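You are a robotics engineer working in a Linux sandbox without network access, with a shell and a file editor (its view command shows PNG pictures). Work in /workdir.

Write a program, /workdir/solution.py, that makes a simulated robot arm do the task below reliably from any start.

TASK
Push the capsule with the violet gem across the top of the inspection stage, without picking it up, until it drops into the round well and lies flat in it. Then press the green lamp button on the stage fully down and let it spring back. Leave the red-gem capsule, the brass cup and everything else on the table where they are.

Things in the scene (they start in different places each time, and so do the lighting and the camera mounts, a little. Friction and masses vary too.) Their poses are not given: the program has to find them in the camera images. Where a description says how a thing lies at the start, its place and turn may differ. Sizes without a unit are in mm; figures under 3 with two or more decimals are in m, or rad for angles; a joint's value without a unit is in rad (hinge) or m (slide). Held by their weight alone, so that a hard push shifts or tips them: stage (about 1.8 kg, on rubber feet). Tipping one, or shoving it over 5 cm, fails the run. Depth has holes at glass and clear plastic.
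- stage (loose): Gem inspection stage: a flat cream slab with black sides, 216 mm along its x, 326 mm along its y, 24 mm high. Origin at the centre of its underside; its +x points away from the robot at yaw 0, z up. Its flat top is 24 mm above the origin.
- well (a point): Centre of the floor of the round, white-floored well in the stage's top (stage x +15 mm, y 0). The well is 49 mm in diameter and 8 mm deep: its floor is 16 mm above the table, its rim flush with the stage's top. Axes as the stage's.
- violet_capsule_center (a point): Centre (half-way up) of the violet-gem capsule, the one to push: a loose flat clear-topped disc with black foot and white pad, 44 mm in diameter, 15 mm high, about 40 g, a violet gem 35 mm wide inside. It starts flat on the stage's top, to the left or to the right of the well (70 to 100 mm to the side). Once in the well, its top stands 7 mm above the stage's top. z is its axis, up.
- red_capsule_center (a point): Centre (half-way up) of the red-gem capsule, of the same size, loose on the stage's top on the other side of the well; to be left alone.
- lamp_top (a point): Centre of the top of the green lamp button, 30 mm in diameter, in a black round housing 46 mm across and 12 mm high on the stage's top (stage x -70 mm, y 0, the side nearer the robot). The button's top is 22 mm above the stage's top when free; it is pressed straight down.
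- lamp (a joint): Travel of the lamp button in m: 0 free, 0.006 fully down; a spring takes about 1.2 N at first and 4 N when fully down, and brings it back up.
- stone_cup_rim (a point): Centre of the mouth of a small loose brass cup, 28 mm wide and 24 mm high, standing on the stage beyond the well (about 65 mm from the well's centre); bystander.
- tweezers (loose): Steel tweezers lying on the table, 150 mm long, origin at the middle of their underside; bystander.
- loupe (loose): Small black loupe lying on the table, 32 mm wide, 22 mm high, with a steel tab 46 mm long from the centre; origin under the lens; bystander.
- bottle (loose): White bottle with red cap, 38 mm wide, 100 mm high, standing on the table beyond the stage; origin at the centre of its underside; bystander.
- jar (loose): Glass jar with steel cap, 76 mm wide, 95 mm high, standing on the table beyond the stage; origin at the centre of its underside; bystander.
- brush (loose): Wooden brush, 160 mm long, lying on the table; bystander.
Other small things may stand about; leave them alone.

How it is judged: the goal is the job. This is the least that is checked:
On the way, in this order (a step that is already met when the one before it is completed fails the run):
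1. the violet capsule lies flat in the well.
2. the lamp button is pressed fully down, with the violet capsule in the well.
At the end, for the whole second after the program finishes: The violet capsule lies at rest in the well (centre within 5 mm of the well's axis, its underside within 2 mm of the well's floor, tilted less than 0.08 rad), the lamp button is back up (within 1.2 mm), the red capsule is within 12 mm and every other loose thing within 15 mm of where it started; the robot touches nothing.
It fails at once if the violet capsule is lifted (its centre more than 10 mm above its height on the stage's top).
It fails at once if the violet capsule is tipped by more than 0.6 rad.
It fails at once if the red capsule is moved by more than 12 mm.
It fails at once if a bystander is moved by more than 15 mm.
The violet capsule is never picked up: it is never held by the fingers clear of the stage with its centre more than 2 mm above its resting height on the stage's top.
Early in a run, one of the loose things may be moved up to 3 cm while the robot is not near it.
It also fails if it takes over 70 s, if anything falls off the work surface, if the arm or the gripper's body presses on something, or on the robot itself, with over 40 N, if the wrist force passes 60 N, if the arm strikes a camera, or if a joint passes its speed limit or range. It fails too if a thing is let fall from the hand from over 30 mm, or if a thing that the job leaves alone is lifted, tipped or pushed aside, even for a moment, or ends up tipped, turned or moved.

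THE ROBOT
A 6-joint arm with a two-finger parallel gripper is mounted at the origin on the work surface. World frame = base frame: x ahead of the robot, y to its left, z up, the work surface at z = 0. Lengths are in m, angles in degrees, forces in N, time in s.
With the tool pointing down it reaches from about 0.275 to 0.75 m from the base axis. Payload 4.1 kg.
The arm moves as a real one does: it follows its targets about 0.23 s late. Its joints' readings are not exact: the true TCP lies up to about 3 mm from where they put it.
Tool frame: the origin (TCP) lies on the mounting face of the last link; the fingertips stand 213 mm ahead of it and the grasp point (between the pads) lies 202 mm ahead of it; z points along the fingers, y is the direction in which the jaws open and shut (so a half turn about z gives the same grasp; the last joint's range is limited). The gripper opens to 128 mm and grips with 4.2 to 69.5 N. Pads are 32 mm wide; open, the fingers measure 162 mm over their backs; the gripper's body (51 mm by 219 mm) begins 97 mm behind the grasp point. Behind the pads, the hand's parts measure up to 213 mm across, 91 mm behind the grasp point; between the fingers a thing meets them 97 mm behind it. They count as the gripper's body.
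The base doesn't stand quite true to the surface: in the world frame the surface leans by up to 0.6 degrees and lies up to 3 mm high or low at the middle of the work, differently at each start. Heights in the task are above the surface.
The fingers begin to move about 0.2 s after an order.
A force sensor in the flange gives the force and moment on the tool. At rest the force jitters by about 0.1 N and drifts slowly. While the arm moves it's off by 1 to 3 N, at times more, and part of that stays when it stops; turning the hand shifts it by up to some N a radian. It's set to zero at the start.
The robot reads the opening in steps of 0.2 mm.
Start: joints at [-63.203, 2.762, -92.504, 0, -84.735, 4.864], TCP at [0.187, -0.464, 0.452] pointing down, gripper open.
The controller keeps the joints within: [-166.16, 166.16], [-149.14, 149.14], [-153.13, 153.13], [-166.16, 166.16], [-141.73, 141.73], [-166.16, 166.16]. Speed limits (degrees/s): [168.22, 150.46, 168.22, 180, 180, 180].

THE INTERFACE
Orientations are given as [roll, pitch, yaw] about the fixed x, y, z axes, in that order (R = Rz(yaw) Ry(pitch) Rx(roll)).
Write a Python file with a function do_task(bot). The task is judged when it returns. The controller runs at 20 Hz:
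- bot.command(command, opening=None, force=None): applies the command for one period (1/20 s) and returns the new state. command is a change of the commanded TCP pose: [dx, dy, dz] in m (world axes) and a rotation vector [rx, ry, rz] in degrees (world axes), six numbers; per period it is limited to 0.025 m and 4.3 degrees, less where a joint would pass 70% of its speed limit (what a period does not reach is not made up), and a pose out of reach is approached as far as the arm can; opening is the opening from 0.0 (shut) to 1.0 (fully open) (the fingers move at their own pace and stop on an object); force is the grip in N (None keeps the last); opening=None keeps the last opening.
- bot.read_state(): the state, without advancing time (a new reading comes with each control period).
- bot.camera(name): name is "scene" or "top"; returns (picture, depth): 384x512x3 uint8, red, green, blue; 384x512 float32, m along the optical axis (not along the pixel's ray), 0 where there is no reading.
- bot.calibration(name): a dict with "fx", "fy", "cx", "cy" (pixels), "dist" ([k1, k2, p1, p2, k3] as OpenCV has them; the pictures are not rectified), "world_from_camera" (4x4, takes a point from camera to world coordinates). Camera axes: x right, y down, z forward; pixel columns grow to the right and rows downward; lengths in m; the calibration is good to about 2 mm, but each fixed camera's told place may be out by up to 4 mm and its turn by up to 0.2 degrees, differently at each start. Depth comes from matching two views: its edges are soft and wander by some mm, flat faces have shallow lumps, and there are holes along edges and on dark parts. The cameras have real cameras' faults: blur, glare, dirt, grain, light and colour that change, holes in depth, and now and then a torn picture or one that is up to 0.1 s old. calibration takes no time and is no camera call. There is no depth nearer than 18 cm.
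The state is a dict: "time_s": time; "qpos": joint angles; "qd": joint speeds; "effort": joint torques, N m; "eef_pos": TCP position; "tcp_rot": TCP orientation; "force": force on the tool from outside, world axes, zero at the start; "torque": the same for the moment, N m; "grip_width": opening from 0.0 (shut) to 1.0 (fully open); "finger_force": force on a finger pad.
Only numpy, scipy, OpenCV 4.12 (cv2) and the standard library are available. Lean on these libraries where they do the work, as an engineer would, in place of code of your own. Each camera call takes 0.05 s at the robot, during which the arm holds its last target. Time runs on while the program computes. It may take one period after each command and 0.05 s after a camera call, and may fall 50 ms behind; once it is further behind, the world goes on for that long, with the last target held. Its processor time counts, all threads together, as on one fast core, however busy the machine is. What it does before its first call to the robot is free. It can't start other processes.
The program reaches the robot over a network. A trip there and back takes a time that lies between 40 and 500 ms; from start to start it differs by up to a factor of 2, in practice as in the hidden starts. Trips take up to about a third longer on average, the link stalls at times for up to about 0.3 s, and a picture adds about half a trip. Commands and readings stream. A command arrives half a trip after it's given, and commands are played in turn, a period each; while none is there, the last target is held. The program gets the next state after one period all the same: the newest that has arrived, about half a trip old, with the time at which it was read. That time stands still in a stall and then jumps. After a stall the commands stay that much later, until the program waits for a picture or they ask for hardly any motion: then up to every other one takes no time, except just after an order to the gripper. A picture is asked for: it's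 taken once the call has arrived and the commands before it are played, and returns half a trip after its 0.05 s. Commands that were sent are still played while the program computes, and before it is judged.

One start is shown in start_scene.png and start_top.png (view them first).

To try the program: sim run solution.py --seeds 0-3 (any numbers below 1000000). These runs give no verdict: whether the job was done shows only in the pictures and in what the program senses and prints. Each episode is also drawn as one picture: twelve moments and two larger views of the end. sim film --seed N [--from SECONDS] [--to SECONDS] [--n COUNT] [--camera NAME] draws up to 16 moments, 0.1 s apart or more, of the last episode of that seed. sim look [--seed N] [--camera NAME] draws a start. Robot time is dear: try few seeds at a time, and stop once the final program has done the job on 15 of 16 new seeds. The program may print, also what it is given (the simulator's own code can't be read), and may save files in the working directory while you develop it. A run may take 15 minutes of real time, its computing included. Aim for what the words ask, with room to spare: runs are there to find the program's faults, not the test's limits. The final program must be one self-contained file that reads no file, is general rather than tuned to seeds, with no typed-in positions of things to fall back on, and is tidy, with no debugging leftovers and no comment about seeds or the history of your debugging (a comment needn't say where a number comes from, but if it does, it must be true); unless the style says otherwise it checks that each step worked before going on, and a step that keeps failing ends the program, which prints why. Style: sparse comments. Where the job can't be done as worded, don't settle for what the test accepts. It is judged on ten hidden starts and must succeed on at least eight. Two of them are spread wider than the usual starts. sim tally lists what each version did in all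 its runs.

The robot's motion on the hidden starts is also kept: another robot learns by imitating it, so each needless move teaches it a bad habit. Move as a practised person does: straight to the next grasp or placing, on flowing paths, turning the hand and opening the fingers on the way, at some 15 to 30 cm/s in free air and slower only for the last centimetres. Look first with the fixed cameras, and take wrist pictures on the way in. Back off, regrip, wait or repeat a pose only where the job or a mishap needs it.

View /workdir/start_scene.png

View /workdir/start_top.png

```bash
cd /workdir; ls -la; sim --help; sim run --help; sim look --help; sim film --help; nproc; python3 -c "import cv2,scipy;print(cv2.__version__)"
```

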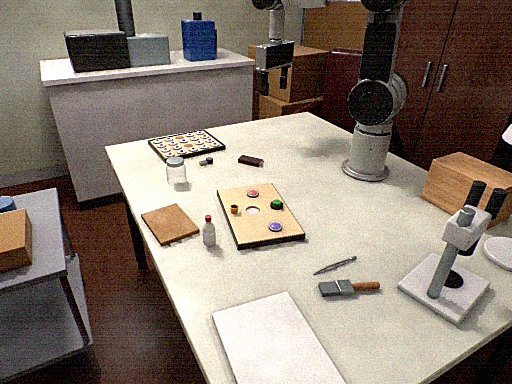

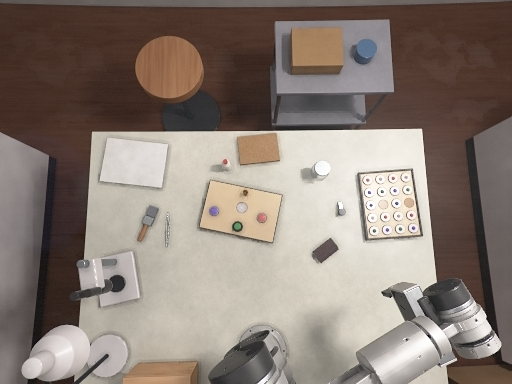

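```text
total 688
drwxr-xr-x  3 agent agent   4096 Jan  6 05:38 .
drwxr-xr-x 23 root  root    4096 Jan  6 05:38 ..
drwxr-xr-x  2 agent agent   4096 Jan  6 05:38 pics
-rw-r--r--  1 agent agent 439928 Jan  1  1970 start_scene.png
-rw-r--r--  1 agent agent 247351 Jan  1  1970 start_top.png
usage: sim [-h] {run,look,film,tally} ...

positional arguments:
  {run,look,film,tally}

options:
  -h, --help            show this help message and exit
usage: sim run [-h] [--seeds SEEDS] [--film] program

positional arguments:
  program

options:
  -h, --help     show this help message and exit
  --seeds SEEDS
  --film
usage: sim look [-h] [--seed SEED] [--camera CAMERA]

options:
  -h, --help       show this help message and exit
  --seed SEED
  --camera CAMERA
usage: sim film [-h] [--seed SEED] [--from START] [--to STOP] [--n N]
                [--camera CAMERA]

options:
  -h, --help       show this help message and exit
  --seed SEED
  --from START
  --to STOP
  --n N
  --camera CAMERA
4
4.12.0
```

```bash
cd /workdir; mkdir -p data; cat > cap.py <<'E'
import numpy as np, pickle, time, glob
def do_task(bot):
    d={'state':bot.read_state()}
    print(d['state'])
    for n in ('scene','top'):
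        d[n+'_cal']=bot.calibration(n); print(d[n+'_cal'])
        d[n]=[]
    for i in range(5):
        for n in ('scene','top'):
            d[n].append(bot.camera(n)); print(bot.read_state()['time_s'],end=' ')
    k=len(glob.glob('/workdir/data/c*.pkl'))
    pickle.dump(d,open('/workdir/data/c%d_%d.pkl'%(k,int(time.time()*1000)%100000),'wb'))
E
sim run cap.py --seeds 0-3; ls data pics
```

```text
seed 0: ran (5.18 s)
  peaks (forces smoothed over 0.04 s; joint_speed as a share of its limit): {'wrist_N': 0.03, 'joint_speed': 0.0}
  printed:
    {'time_s': 0.0, 'qpos': array([-6.32029564e+01,  2.78279171e+00, -9.25673357e+01,  4.83381597e-03,
           -8.47371314e+01,  4.86410065e+00]), 'qd': array([ 0.06702134, -0.03915969, -0.12811022, -0.06300729, -0.11285697,
           -0.00548071]), 'effort': array([-1.12691391e-01, -3.23622200e+01,  3.02868171e+01, -1.41591892e+00,
            3.23718976e-02,  1.76087510e-03]), 'eef_pos': array([ 0.18665096, -0.46361175,  0.4510806 ]), 'tcp_rot': array([ 1.79997397e+02,  8.73526205e-02, -6.80675061e+01]), 'force': array([0., 0., 0.]), 'torque': array([-6.76560274e-05, -9.51941920e-04,  5.75839567e-04]), 'finger_force': 0.0, 'grip_width': 0.9997354085603113}
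    {'fx': 349.00800000000004, 'fy': 348.10400000000004, 'cx': 247.98000000000002, 'cy': 193.44400000000002, 'dist': array([-0.05142,  0.05377, -0.00019,  0.00067, -0.01749]), 'world_from_camera': array([[-0.88263287,  0.25423496, -0.39537805,  1.06815277],
           [ 0.46995726,  0.49510658, -0.73075964,  0.90889389],
           [ 0.00996963, -0.83080327, -0.5564769 ,  0.71742305],
           [ 0.        ,  0.        ,  0.        ,  1.        ]])}
    {'fx': 321.20000000000005, 'fy': 321.20000000000005, 'cx': 255.82, 'cy': 204.78000000000003, 'dist': array([0.0427, 0.    , 0.    , 0.    , 0.    ]), 'world_from_camera': array([[-0.00588813, -0.98640182,  0.16424609,  0.38538039],
           [-0.99997379,  0.00650025,  0.00318963,  0.01501223],
           [-0.00421389, -0.164223  , -0.98641424,  1.40594372],
           [ 0.        ,  0.        ,  0.        ,  1.        ]])}
    0.2667 0.675 1.0417 1.4083 1.7917 2.1583 2.6 2.9417 3.35 3.7333 
seed 1: ran (4.91 s)
  peaks (forces smoothed over 0.04 s; joint_speed as a share of its limit): {'wrist_N': 0.02, 'joint_speed': 0.0}
  printed:
    {'time_s': 0.0, 'qpos': array([-6.32031855e+01,  2.76100634e+00, -9.25675201e+01,  4.38187244e-03,
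           -8.47370732e+01,  4.86447831e+00]), 'qd': array([-0.0257564 ,  0.0216619 , -0.12034293, -0.00552108,  0.10797186,
            0.10454557]), 'effort': array([ 2.30834147e-01, -3.65517002e+01,  3.02783454e+01, -1.36899139e+00,
            3.11233624e-02,  3.95433140e-03]), 'eef_pos': array([ 0.18662467, -0.46356734,  0.45126885]), 'tcp_rot': array([ 1.79998784e+02,  6.57333722e-02, -6.80680689e+01]), 'force': array([0., 0., 0.]), 'torque': array([0.01103355, 0.00735527, 0.00415756]), 'finger_force': 0.0, 'grip_width': 0.9997354085603113}
    {'fx': 349.00800000000004, 'fy': 348.10400000000004, 'cx': 247.98000000000002, 'cy': 193.44400000000002, 'dist': array([-0.05142,  0.05377, -0.00019,  0.00067, -0.01749]), 'world_from_camera': array([[-0.87450119,  0.25214271, -0.41433286,  1.07550685],
           [ 0.48485151,  0.47719306, -0.73294324,  0.89124243],
           [ 0.01291047, -0.84184965, -0.53955767,  0.66897601],
           [ 0.        ,  0.        ,  0.        ,  1.        ]])}
    {'fx': 321.20000000000005, 'fy': 321.20000000000005, 'cx': 255.82, 'cy': 204.78000000000003, 'dist': array([0.0427, 0.    , 0.    , 0.    , 0.    ]), 'world_from_camera': array([[-1.99967522e-02, -9.86414502e-01,  1.63053857e-01,
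             3.81924356e-01],
           [-9.99795934e-01,  2.01966506e-02, -4.31774351e-04,
             3.34375654e-02],
           [-2.86723329e-03, -1.63029217e-01, -9.86617075e-01,
             1.42769211e+00],
           [ 0.00000000e+00,  0.00000000e+00,  0.00000000e+00,
             1.00000000e+00]])}
    0.2583 0.625 0.9917 1.35 1.6833 2.0333 2.3917 2.7417 3.15 3.5167 
seed 2: ran (4.55 s)
  peaks (forces smoothed over 0.04 s; joint_speed as a share of its limit): {'wrist_N': 0.04, 'joint_speed': 0.0}
  printed:
    {'time_s': 0.0, 'qpos': array([-6.32025720e+01,  2.76098707e+00, -9.25674467e+01,  4.85265150e-03,
           -8.47371109e+01,  4.86459610e+00]), 'qd': array([-0.04474189, -0.06102716,  0.09410019,  0.04842455,  0.05913947,
           -0.11158148]), 'effort': array([-1.91027548e-01, -3.64571172e+01,  3.02909429e+01, -1.42666718e+00,
            3.95403868e-02, -3.06564579e-03]), 'eef_pos': array([ 0.18663102, -0.46356473,  0.45126915]), 'tcp_rot': array([ 1.79999256e+02,  6.57182587e-02, -6.80676164e+01]), 'force': array([0., 0., 0.]), 'torque': array([-0.00016938,  0.00160293,  0.00120876]), 'finger_force': 0.0, 'grip_width': 0.9997354085603113}
    {'fx': 349.00800000000004, 'fy': 348.10400000000004, 'cx': 247.98000000000002, 'cy': 193.44400000000002, 'dist': array([-0.05142,  0.05377, -0.00019,  0.00067, -0.01749]), 'world_from_camera': array([[-0.87585988,  0.27919621, -0.39359745,  1.08673997],
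           [ 0.48208947,  0.47002333, -0.73936987,  0.91255644],
           [-0.02142929, -0.83733359, -0.54627213,  0.70407082],
           [ 0.        ,  0.        ,  0.        ,  1.        ]])}
    {'fx': 321.20000000000005, 'fy': 321.20000000000005, 'cx': 255.82, 'cy': 204.78000000000003, 'dist': array([0.0427, 0.    , 0.    , 0.    , 0.    ]), 'world_from_camera': array([[ 0.01472622, -0.98549421,  0.16906894,  0.37726722],
           [-0.99974743, -0.01738294, -0.01424436,  0.04065534],
           [ 0.01697665, -0.16881647, -0.98550129,  1.42812921],
           [ 0.        ,  0.        ,  0.        ,  1.        ]])}
    0.275 0.5833 0.875 1.2167 1.5417 1.8833 2.2 2.525 2.8333 3.15 
seed 3: ran (4.88 s)
  peaks (forces smoothed over 0.04 s; joint_speed as a share of its limit): {'wrist_N': 0.03, 'joint_speed': 0.0}
  printed:
    {'time_s': 0.0, 'qpos': array([-6.32025954e+01,  2.76098815e+00, -9.25675072e+01,  4.98968173e-03,
           -8.47367951e+01,  4.86439859e+00]), 'qd': array([-0.05889918,  0.07798104,  0.04870866,  0.07861844, -0.04706771,
           -0.06586328]), 'effort': array([-3.08030754e-01, -3.67954969e+01,  3.02380774e+01, -1.44565172e+00,
            6.43669829e-03, -5.18980054e-04]), 'eef_pos': array([ 0.18663157, -0.46356529,  0.45126849]), 'tcp_rot': array([ 1.79999414e+02,  6.54765439e-02, -6.80674549e+01]), 'force': array([0., 0., 0.]), 'torque': array([-0.0086861 ,  0.00136048,  0.00662163]), 'finger_force': 0.0, 'grip_width': 0.9997354085603113}
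    {'fx': 349.00800000000004, 'fy': 348.10400000000004, 'cx': 247.98000000000002, 'cy': 193.44400000000002, 'dist': array([-0.05142,  0.05377, -0.00019,  0.00067, -0.01749]), 'world_from_camera': array([[-0.87739677,  0.27486713, -0.39322128,  1.07959025],
           [ 0.47957149,  0.47916968, -0.73512421,  0.8995089 ],
           [-0.01364176, -0.83357332, -0.55224037,  0.70373607],
           [ 0.        ,  0.        ,  0.        ,  1.        ]])}
    {'fx': 321.20000000000005, 'fy': 321.20000000000005, 'cx': 255.82, 'cy': 204.78000000000003, 'dist': array([0.0427, 0.    , 0.    , 0.    , 0.    ]), 'world_from_camera': array([[ 0.02319448, -0.98807283,  0.15223042,  0.37886739],
           [-0.99969501, -0.02163156,  0.01191516,  0.02953295],
           [-0.00848006, -0.15246036, -0.98827321,  1.42584525],
           [ 0.        ,  0.        ,  0.        ,  1.        ]])}
    0.2667 0.6167 0.925 1.325 1.6667 2.0167 2.3667 2.7 3.1083 3.475 
4 run
data:
c0_17269.pkl
c1_17302.pkl
c2_17350.pkl
c3_17762.pkl

pics:
```

```bash
cd /workdir; cat > viz.py <<'E'
import numpy as np, pickle, glob, cv2
def proj(c,P):
    T=np.linalg.inv(c['world_from_camera']); K=np.array([[c['fx'],0,c['cx']],[0,c['fy'],c['cy']],[0,0,1]])
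    return cv2.projectPoints(P.reshape(-1,3)@T[:3,:3].T+T[:3,3],np.zeros(3),np.zeros(3),K,np.array(c['dist']))[0].reshape(P.shape[:-1]+(2,)).astype(np.float32)
def cloud(c,d):
    K=np.array([[c['fx'],0,c['cx']],[0,c['fy'],c['cy']],[0,0,1]])
    u,v=np.meshgrid(np.arange(512.),np.arange(384.))
    n=cv2.undistortPoints(np.dstack([u,v]).reshape(-1,1,2),K,np.array(c['dist'])).reshape(384,512,2)
    P=np.dstack([n*d[...,None],d]);T=c['world_from_camera'];return P@T[:3,:3].T+T[:3,3]
if __name__=='__main__':
  rows=[]
  for f in sorted(glob.glob('data/c*.pkl')):
    d=pickle.load(open(f,'rb')); row=[]
    X,Y=np.meshgrid(np.arange(.75,.3,-.001),np.arange(.28,-.17,-.001),indexing='ij')
    G=np.dstack([X,Y,X*0+.024])
    for n in('top','scene'):
        m=proj(d[n+'_cal'],G)
        row.append(cv2.remap(d[n][0][0],m,None,cv2.INTER_CUBIC)[...,::-1])
        z=cloud(d[n+'_cal'],d[n][0][1])[...,2].astype(np.float32)
        z=cv2.remap(z,m,None,cv2.INTER_NEAREST)
        row.append(cv2.applyColorMap(np.clip((z+.01)/.06*255,0,255).astype(np.uint8),cv2.COLORMAP_JET))
    rows.append(np.hstack(row))
  cv2.imwrite('pics/o.png',np.vstack(rows))
E
python3 viz.py
```

View /workdir/pics/o.png

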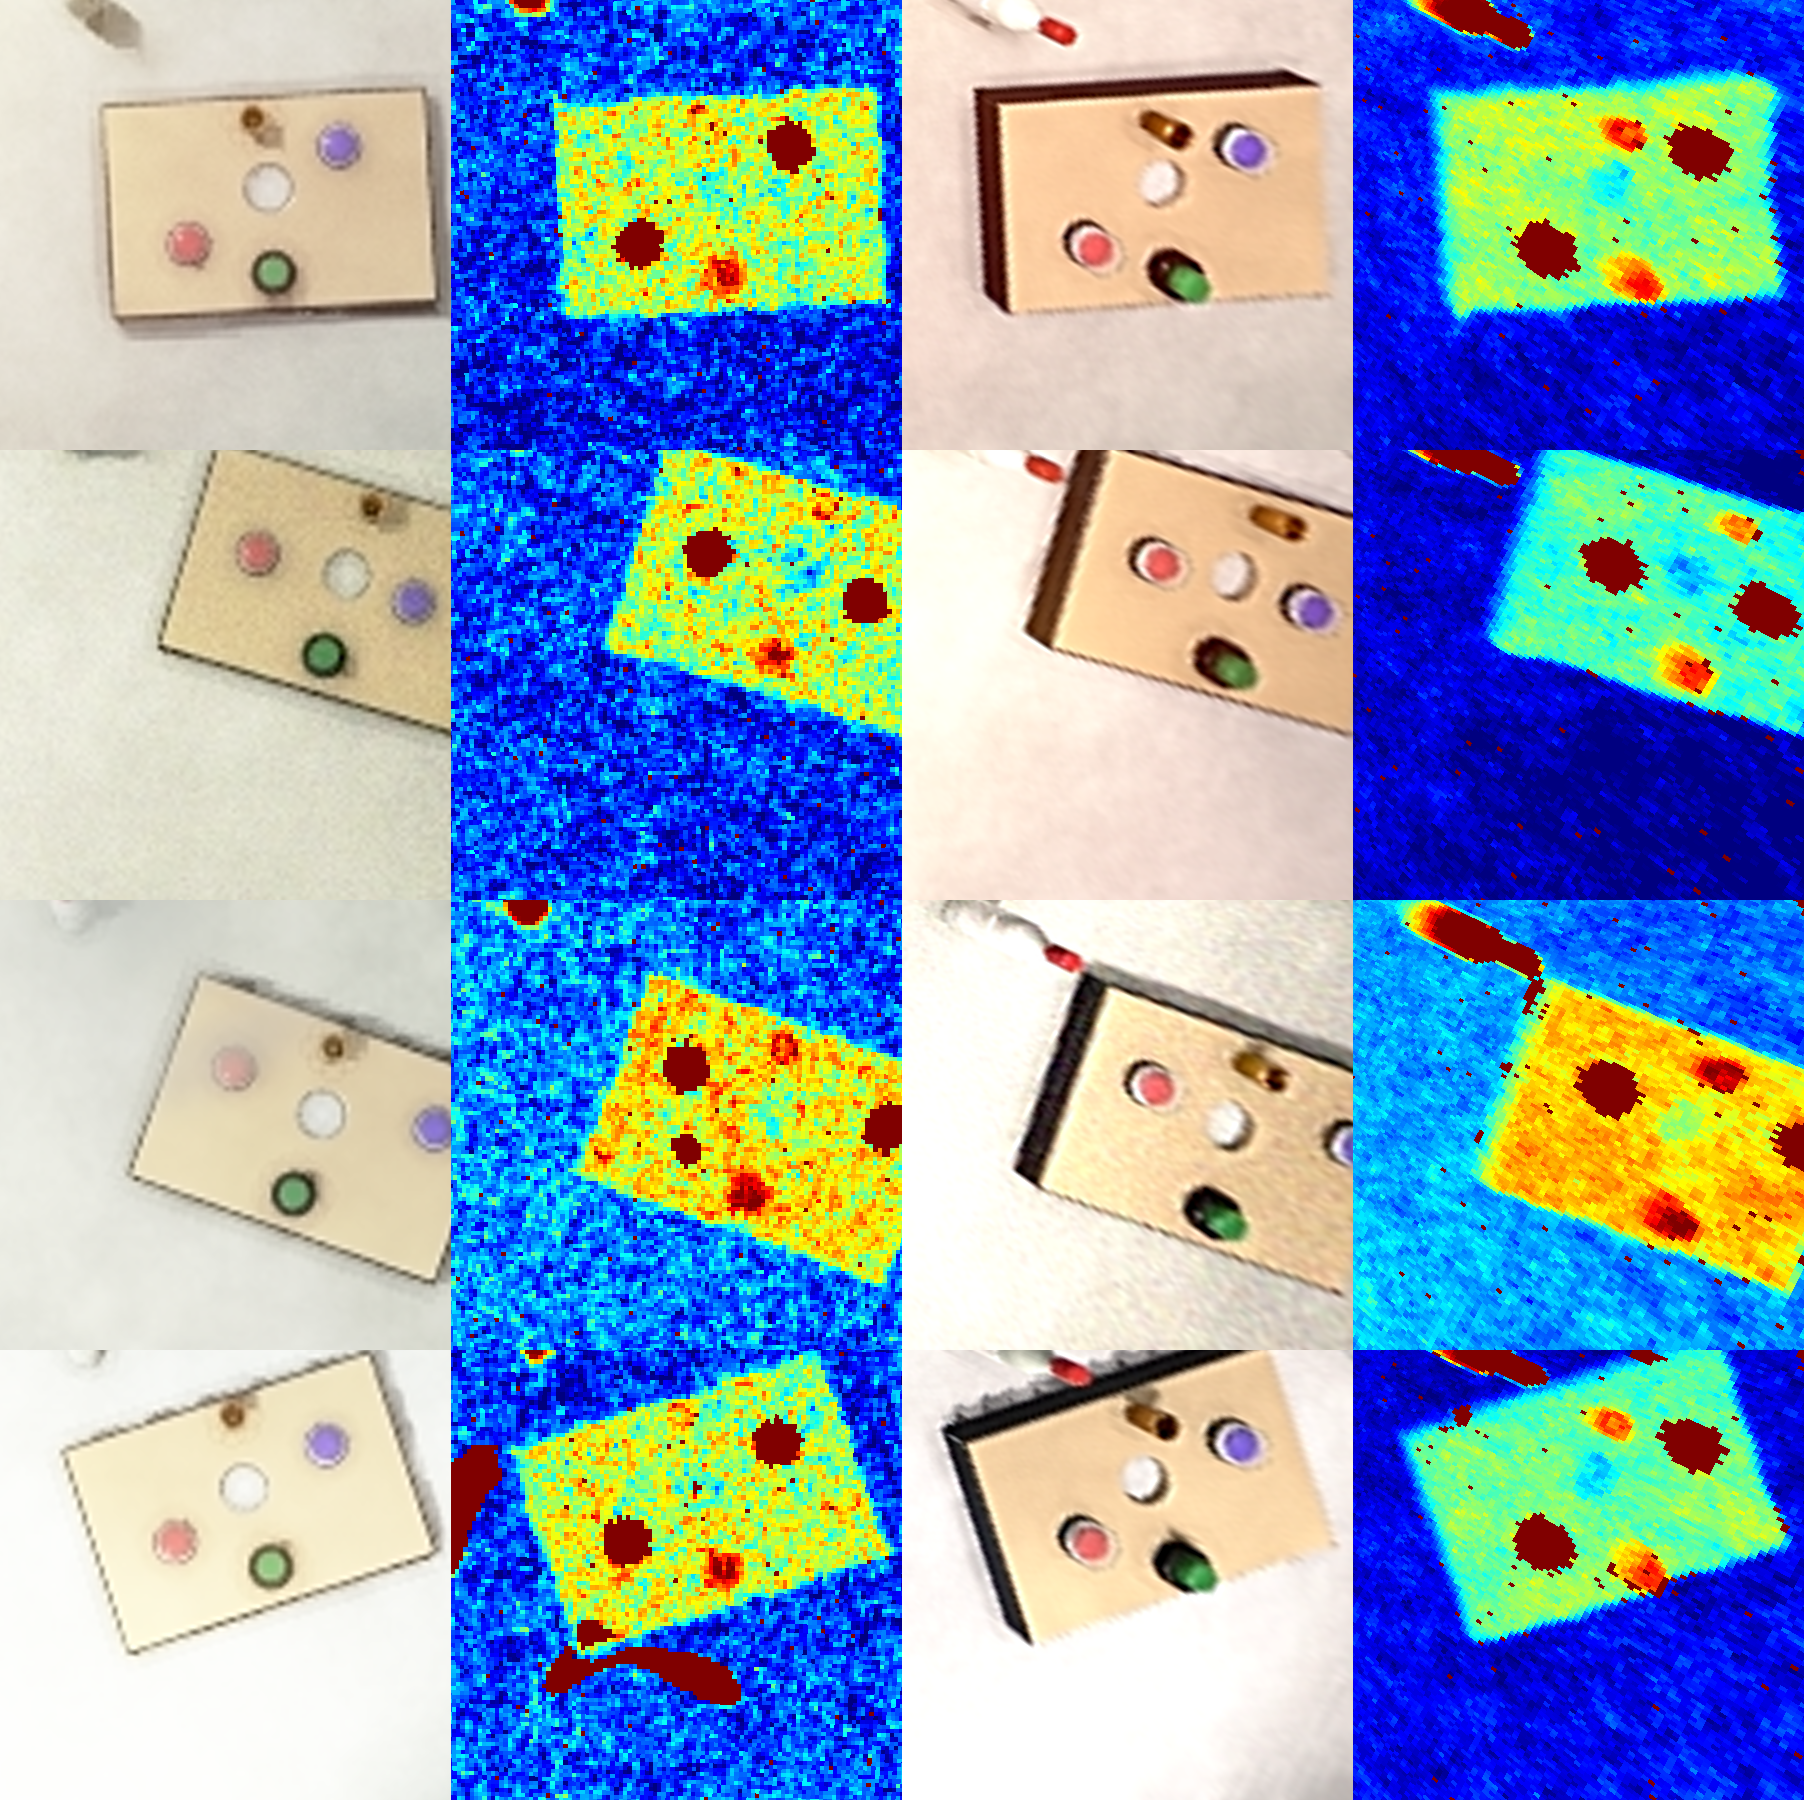

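```bash
cd /workdir; cat > cap2.py <<'E'
import numpy as np, pickle, time, glob
def do_task(bot):
    d={'state':bot.read_state(),'t':[]}
    for n in ('scene','top'):
        d[n+'_cal']=bot.calibration(n)
        d[n]=[]
    for i in range(10):
        for n in ('scene','top'):
            d[n].append(bot.camera(n))
        d['t'].append(bot.read_state()['time_s'])
    k=int(time.time()*1000)%10000000
    print(k,np.round(d['t'],1))
    pickle.dump(d,open('/workdir/data/d%d.pkl'%k,'wb'))
E
sim run cap2.py --seeds 4-9
cat > viz2.py <<'E'
from viz import *
rows=[]
for f in sorted(glob.glob('data/*.pkl')):
    d=pickle.load(open(f,'rb'))
    a=d['top'][0][0];b=d['top'][-1][0]
    df=cv2.absdiff(cv2.GaussianBlur(a,(0,0),1),cv2.GaussianBlur(b,(0,0),1))
    rows.append(cv2.resize(np.hstack([a[120:290,130:380],np.clip(df[120:290,130:380]*4.,0,255).astype(np.uint8)]),None,fx=2,fy=2,interpolation=cv2.INTER_CUBIC)[...,::-1])
    print(f,[int((cv2.absdiff(cv2.GaussianBlur(a,(0,0),1),cv2.GaussianBlur(x[0],(0,0),1))[120:290,80:430].max(2)>35).sum()) for x in d['top']])
cv2.imwrite('pics/o.png',np.vstack([np.hstack(rows[i:i+2]) for i in range(0,len(rows),2)]))
E
python3 viz2.py
```

View /workdir/pics/o.png

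```text
seed 4: ran (6.42 s)
  peaks (forces smoothed over 0.04 s; joint_speed as a share of its limit): {'wrist_N': 0.03, 'joint_speed': 0.0}
  printed:
    4103389 [0.5 1.  1.5 2.  2.5 3.  3.5 4.  4.6 5.1]
seed 5: ran (9.5 s)
  peaks (forces smoothed over 0.04 s; joint_speed as a share of its limit): {'wrist_N': 0.03, 'joint_speed': 0.0}
  printed:
    4103771 [0.8 1.6 2.5 3.2 4.  4.8 5.7 6.4 7.3 8.1]
seed 6: ran (6.76 s)
  peaks (forces smoothed over 0.04 s; joint_speed as a share of its limit): {'wrist_N': 0.05, 'joint_speed': 0.0}
  printed:
    4102360 [0.4 1.  1.6 2.1 2.7 3.2 3.7 4.2 4.8 5.4]
seed 7: ran (9.18 s)
  peaks (forces smoothed over 0.04 s; joint_speed as a share of its limit): {'wrist_N': 0.03, 'joint_speed': 0.0}
  printed:
    4103792 [0.7 1.5 2.3 3.  3.8 4.7 5.4 6.1 6.9 7.8]
seed 8: ran (8.02 s)
  peaks (forces smoothed over 0.04 s; joint_speed as a share of its limit): {'wrist_N': 0.03, 'joint_speed': 0.0}
  printed:
    4112208 [0.6 1.4 2.  2.8 3.5 4.2 4.8 5.4 6.  6.6]
seed 9: ran (7.61 s)
  peaks (forces smoothed over 0.04 s; joint_speed as a share of its limit): {'wrist_N': 0.03, 'joint_speed': 0.0}
  printed:
    4113200 [0.6 1.2 1.9 2.5 3.2 3.8 4.4 5.  5.6 6.2]
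6 run
data/c0_17269.pkl [0, 0, 0, 0, 0]
data/c1_17302.pkl [0, 0, 0, 0, 0]
data/c2_17350.pkl [0, 0, 0, 0, 0]
data/c3_17762.pkl [0, 0, 0, 0, 0]
data/d4102360.pkl [0, 0, 0, 0, 0, 0, 0, 0, 0, 0]
data/d4103389.pkl [0, 0, 0, 0, 0, 0, 0, 0, 0, 0]
data/d4103771.pkl [0, 0, 0, 0, 0, 0, 0, 0, 0, 0]
data/d4103792.pkl [0, 0, 0, 0, 0, 0, 0, 0, 0, 0]
data/d4112208.pkl [0, 0, 0, 0, 0, 0, 0, 0, 0, 0]
data/d4113200.pkl [0, 2, 2, 0, 0, 0, 2, 0, 3, 0]
```

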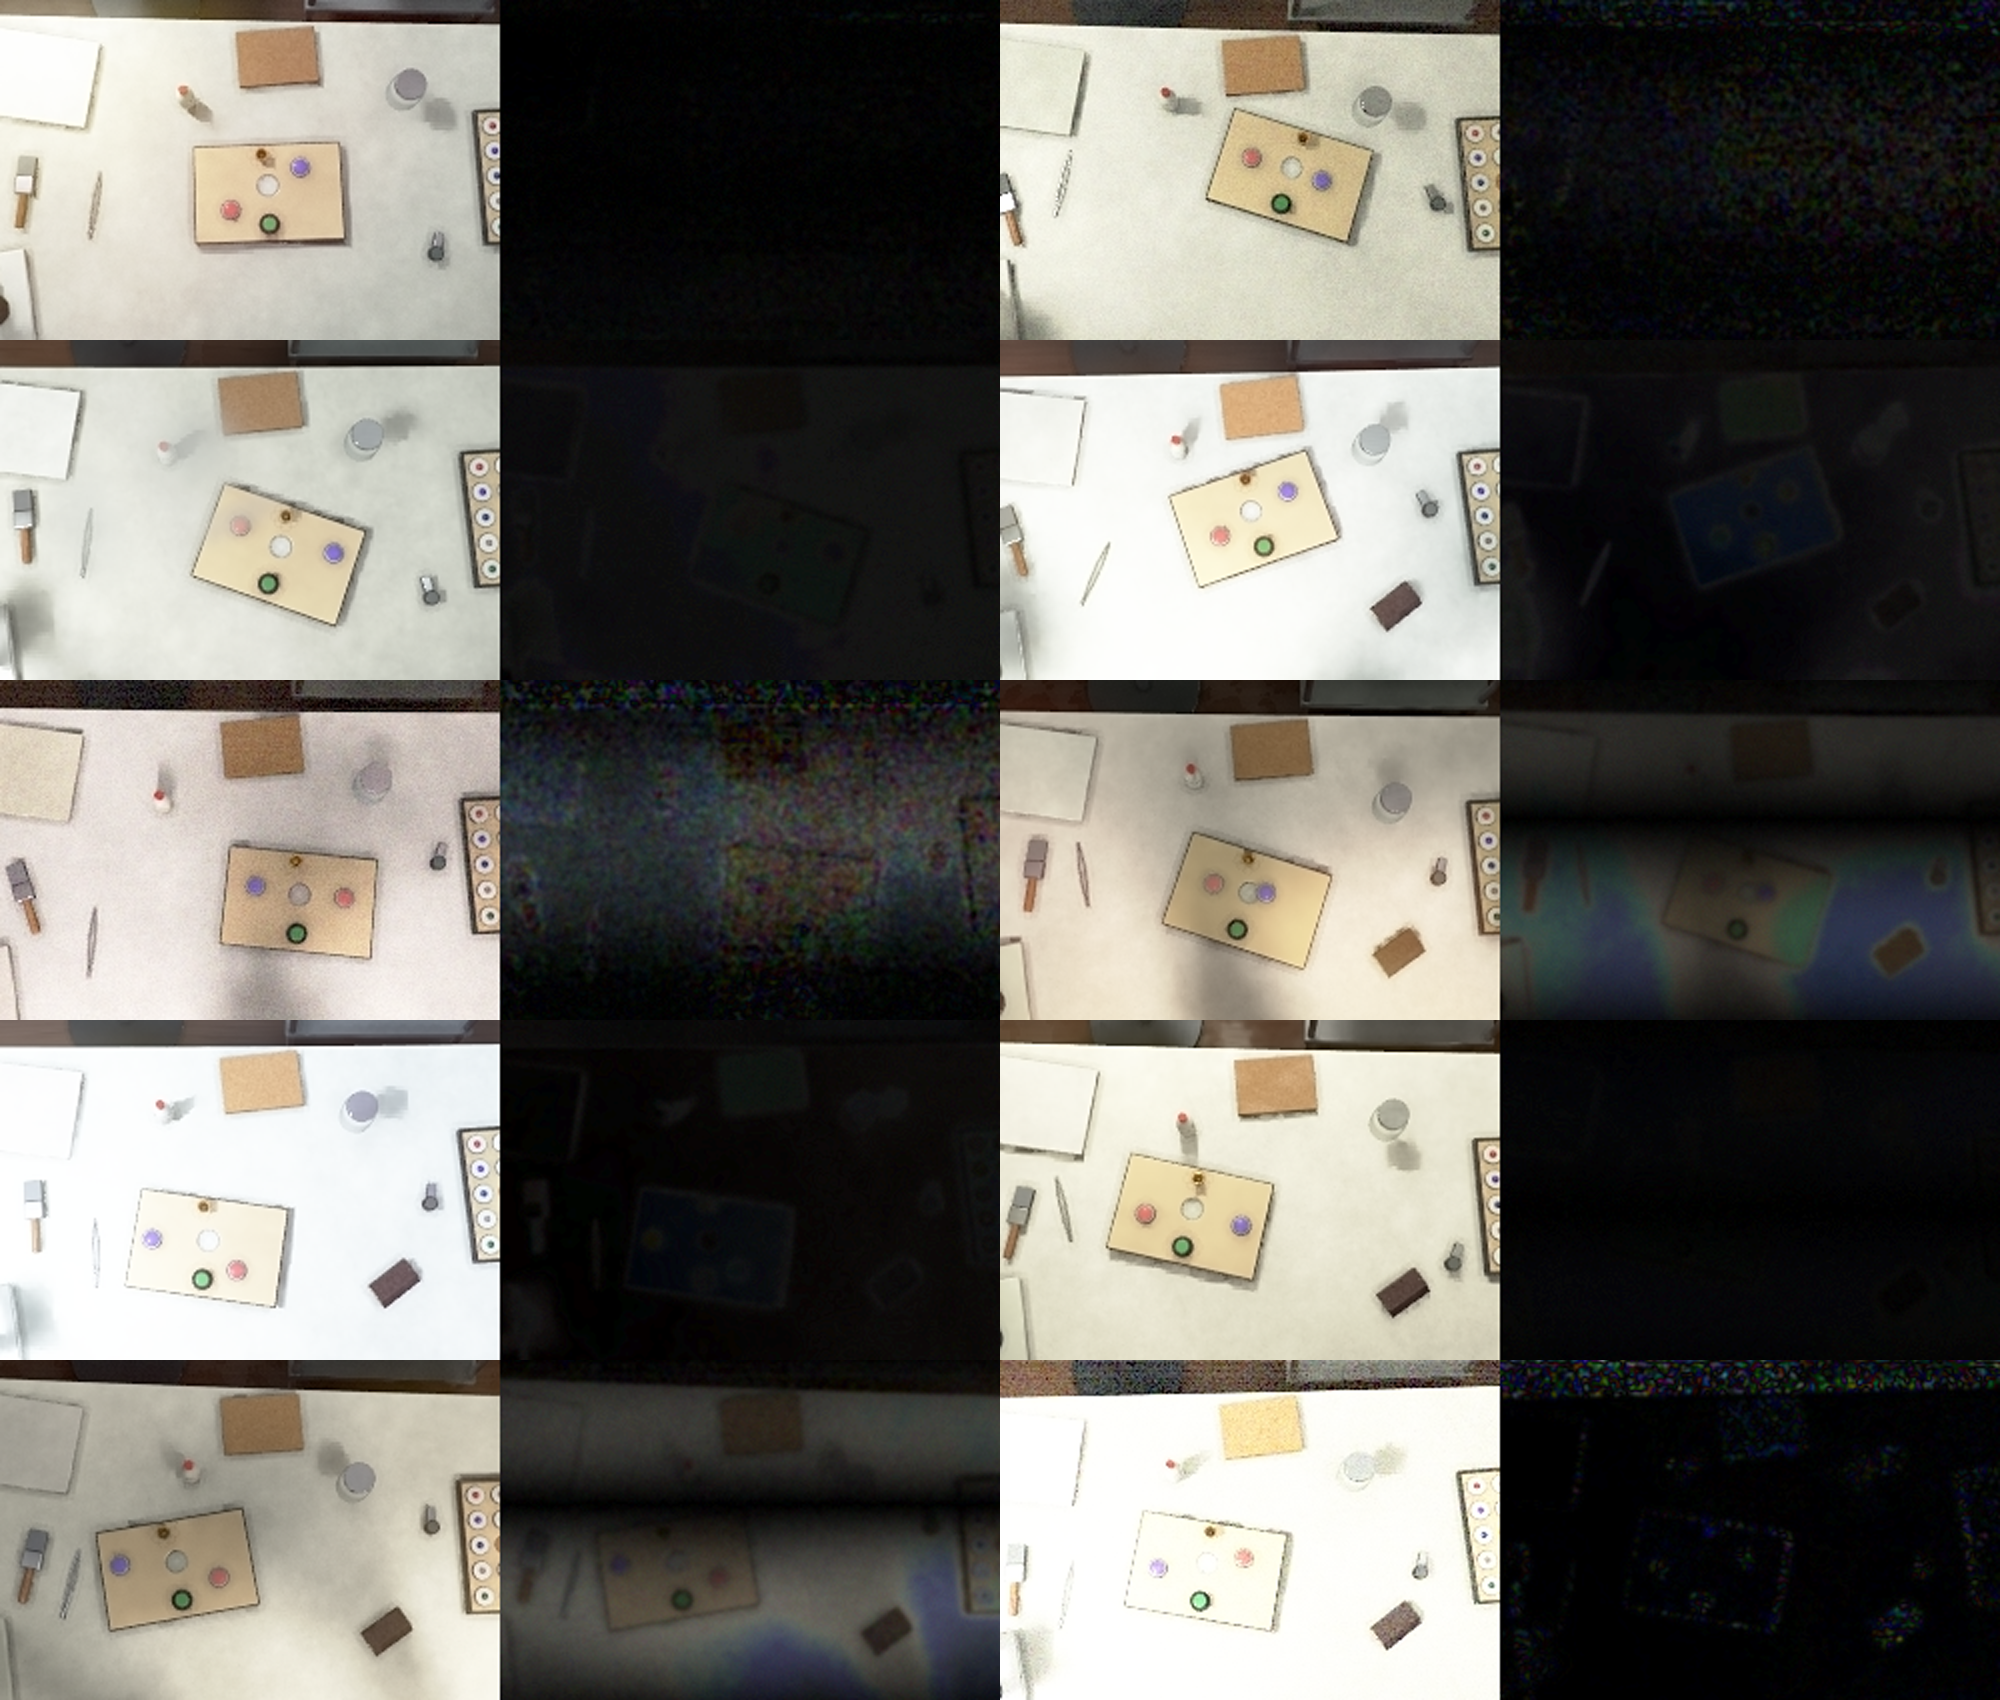

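```bash
cd /workdir; cat > viz3.py <<'E'
from viz import *
rows=[]
for f,c in zip(sorted(glob.glob('data/d*.pkl')),[(.52,-.1),(.53,0),(.47,.16),(.54,.13),(.5,.17),(.5,.13)]):
    d=pickle.load(open(f,'rb')); row=[]
    X,Y=np.meshgrid(c[0]+np.arange(.16,-.16,-.001),c[1]+np.arange(.23,-.23,-.001),indexing='ij')
    G=np.dstack([X,Y,X*0+.024])
    for n in('top','scene'):
        m=proj(d[n+'_cal'],G)
        for i in (0,-1): row.append(cv2.remap(d[n][i][0],m,None,cv2.INTER_CUBIC)[...,::-1])
    rows.append(np.hstack(row))
cv2.imwrite('pics/o.png',np.vstack(rows))
E
python3 viz3.py; sim look --seed 4 --camera top; ls pics
```

View /workdir/pics/o.png

```text
picture: /workdir/pics/look_1.png
look_1.png
o.png
```

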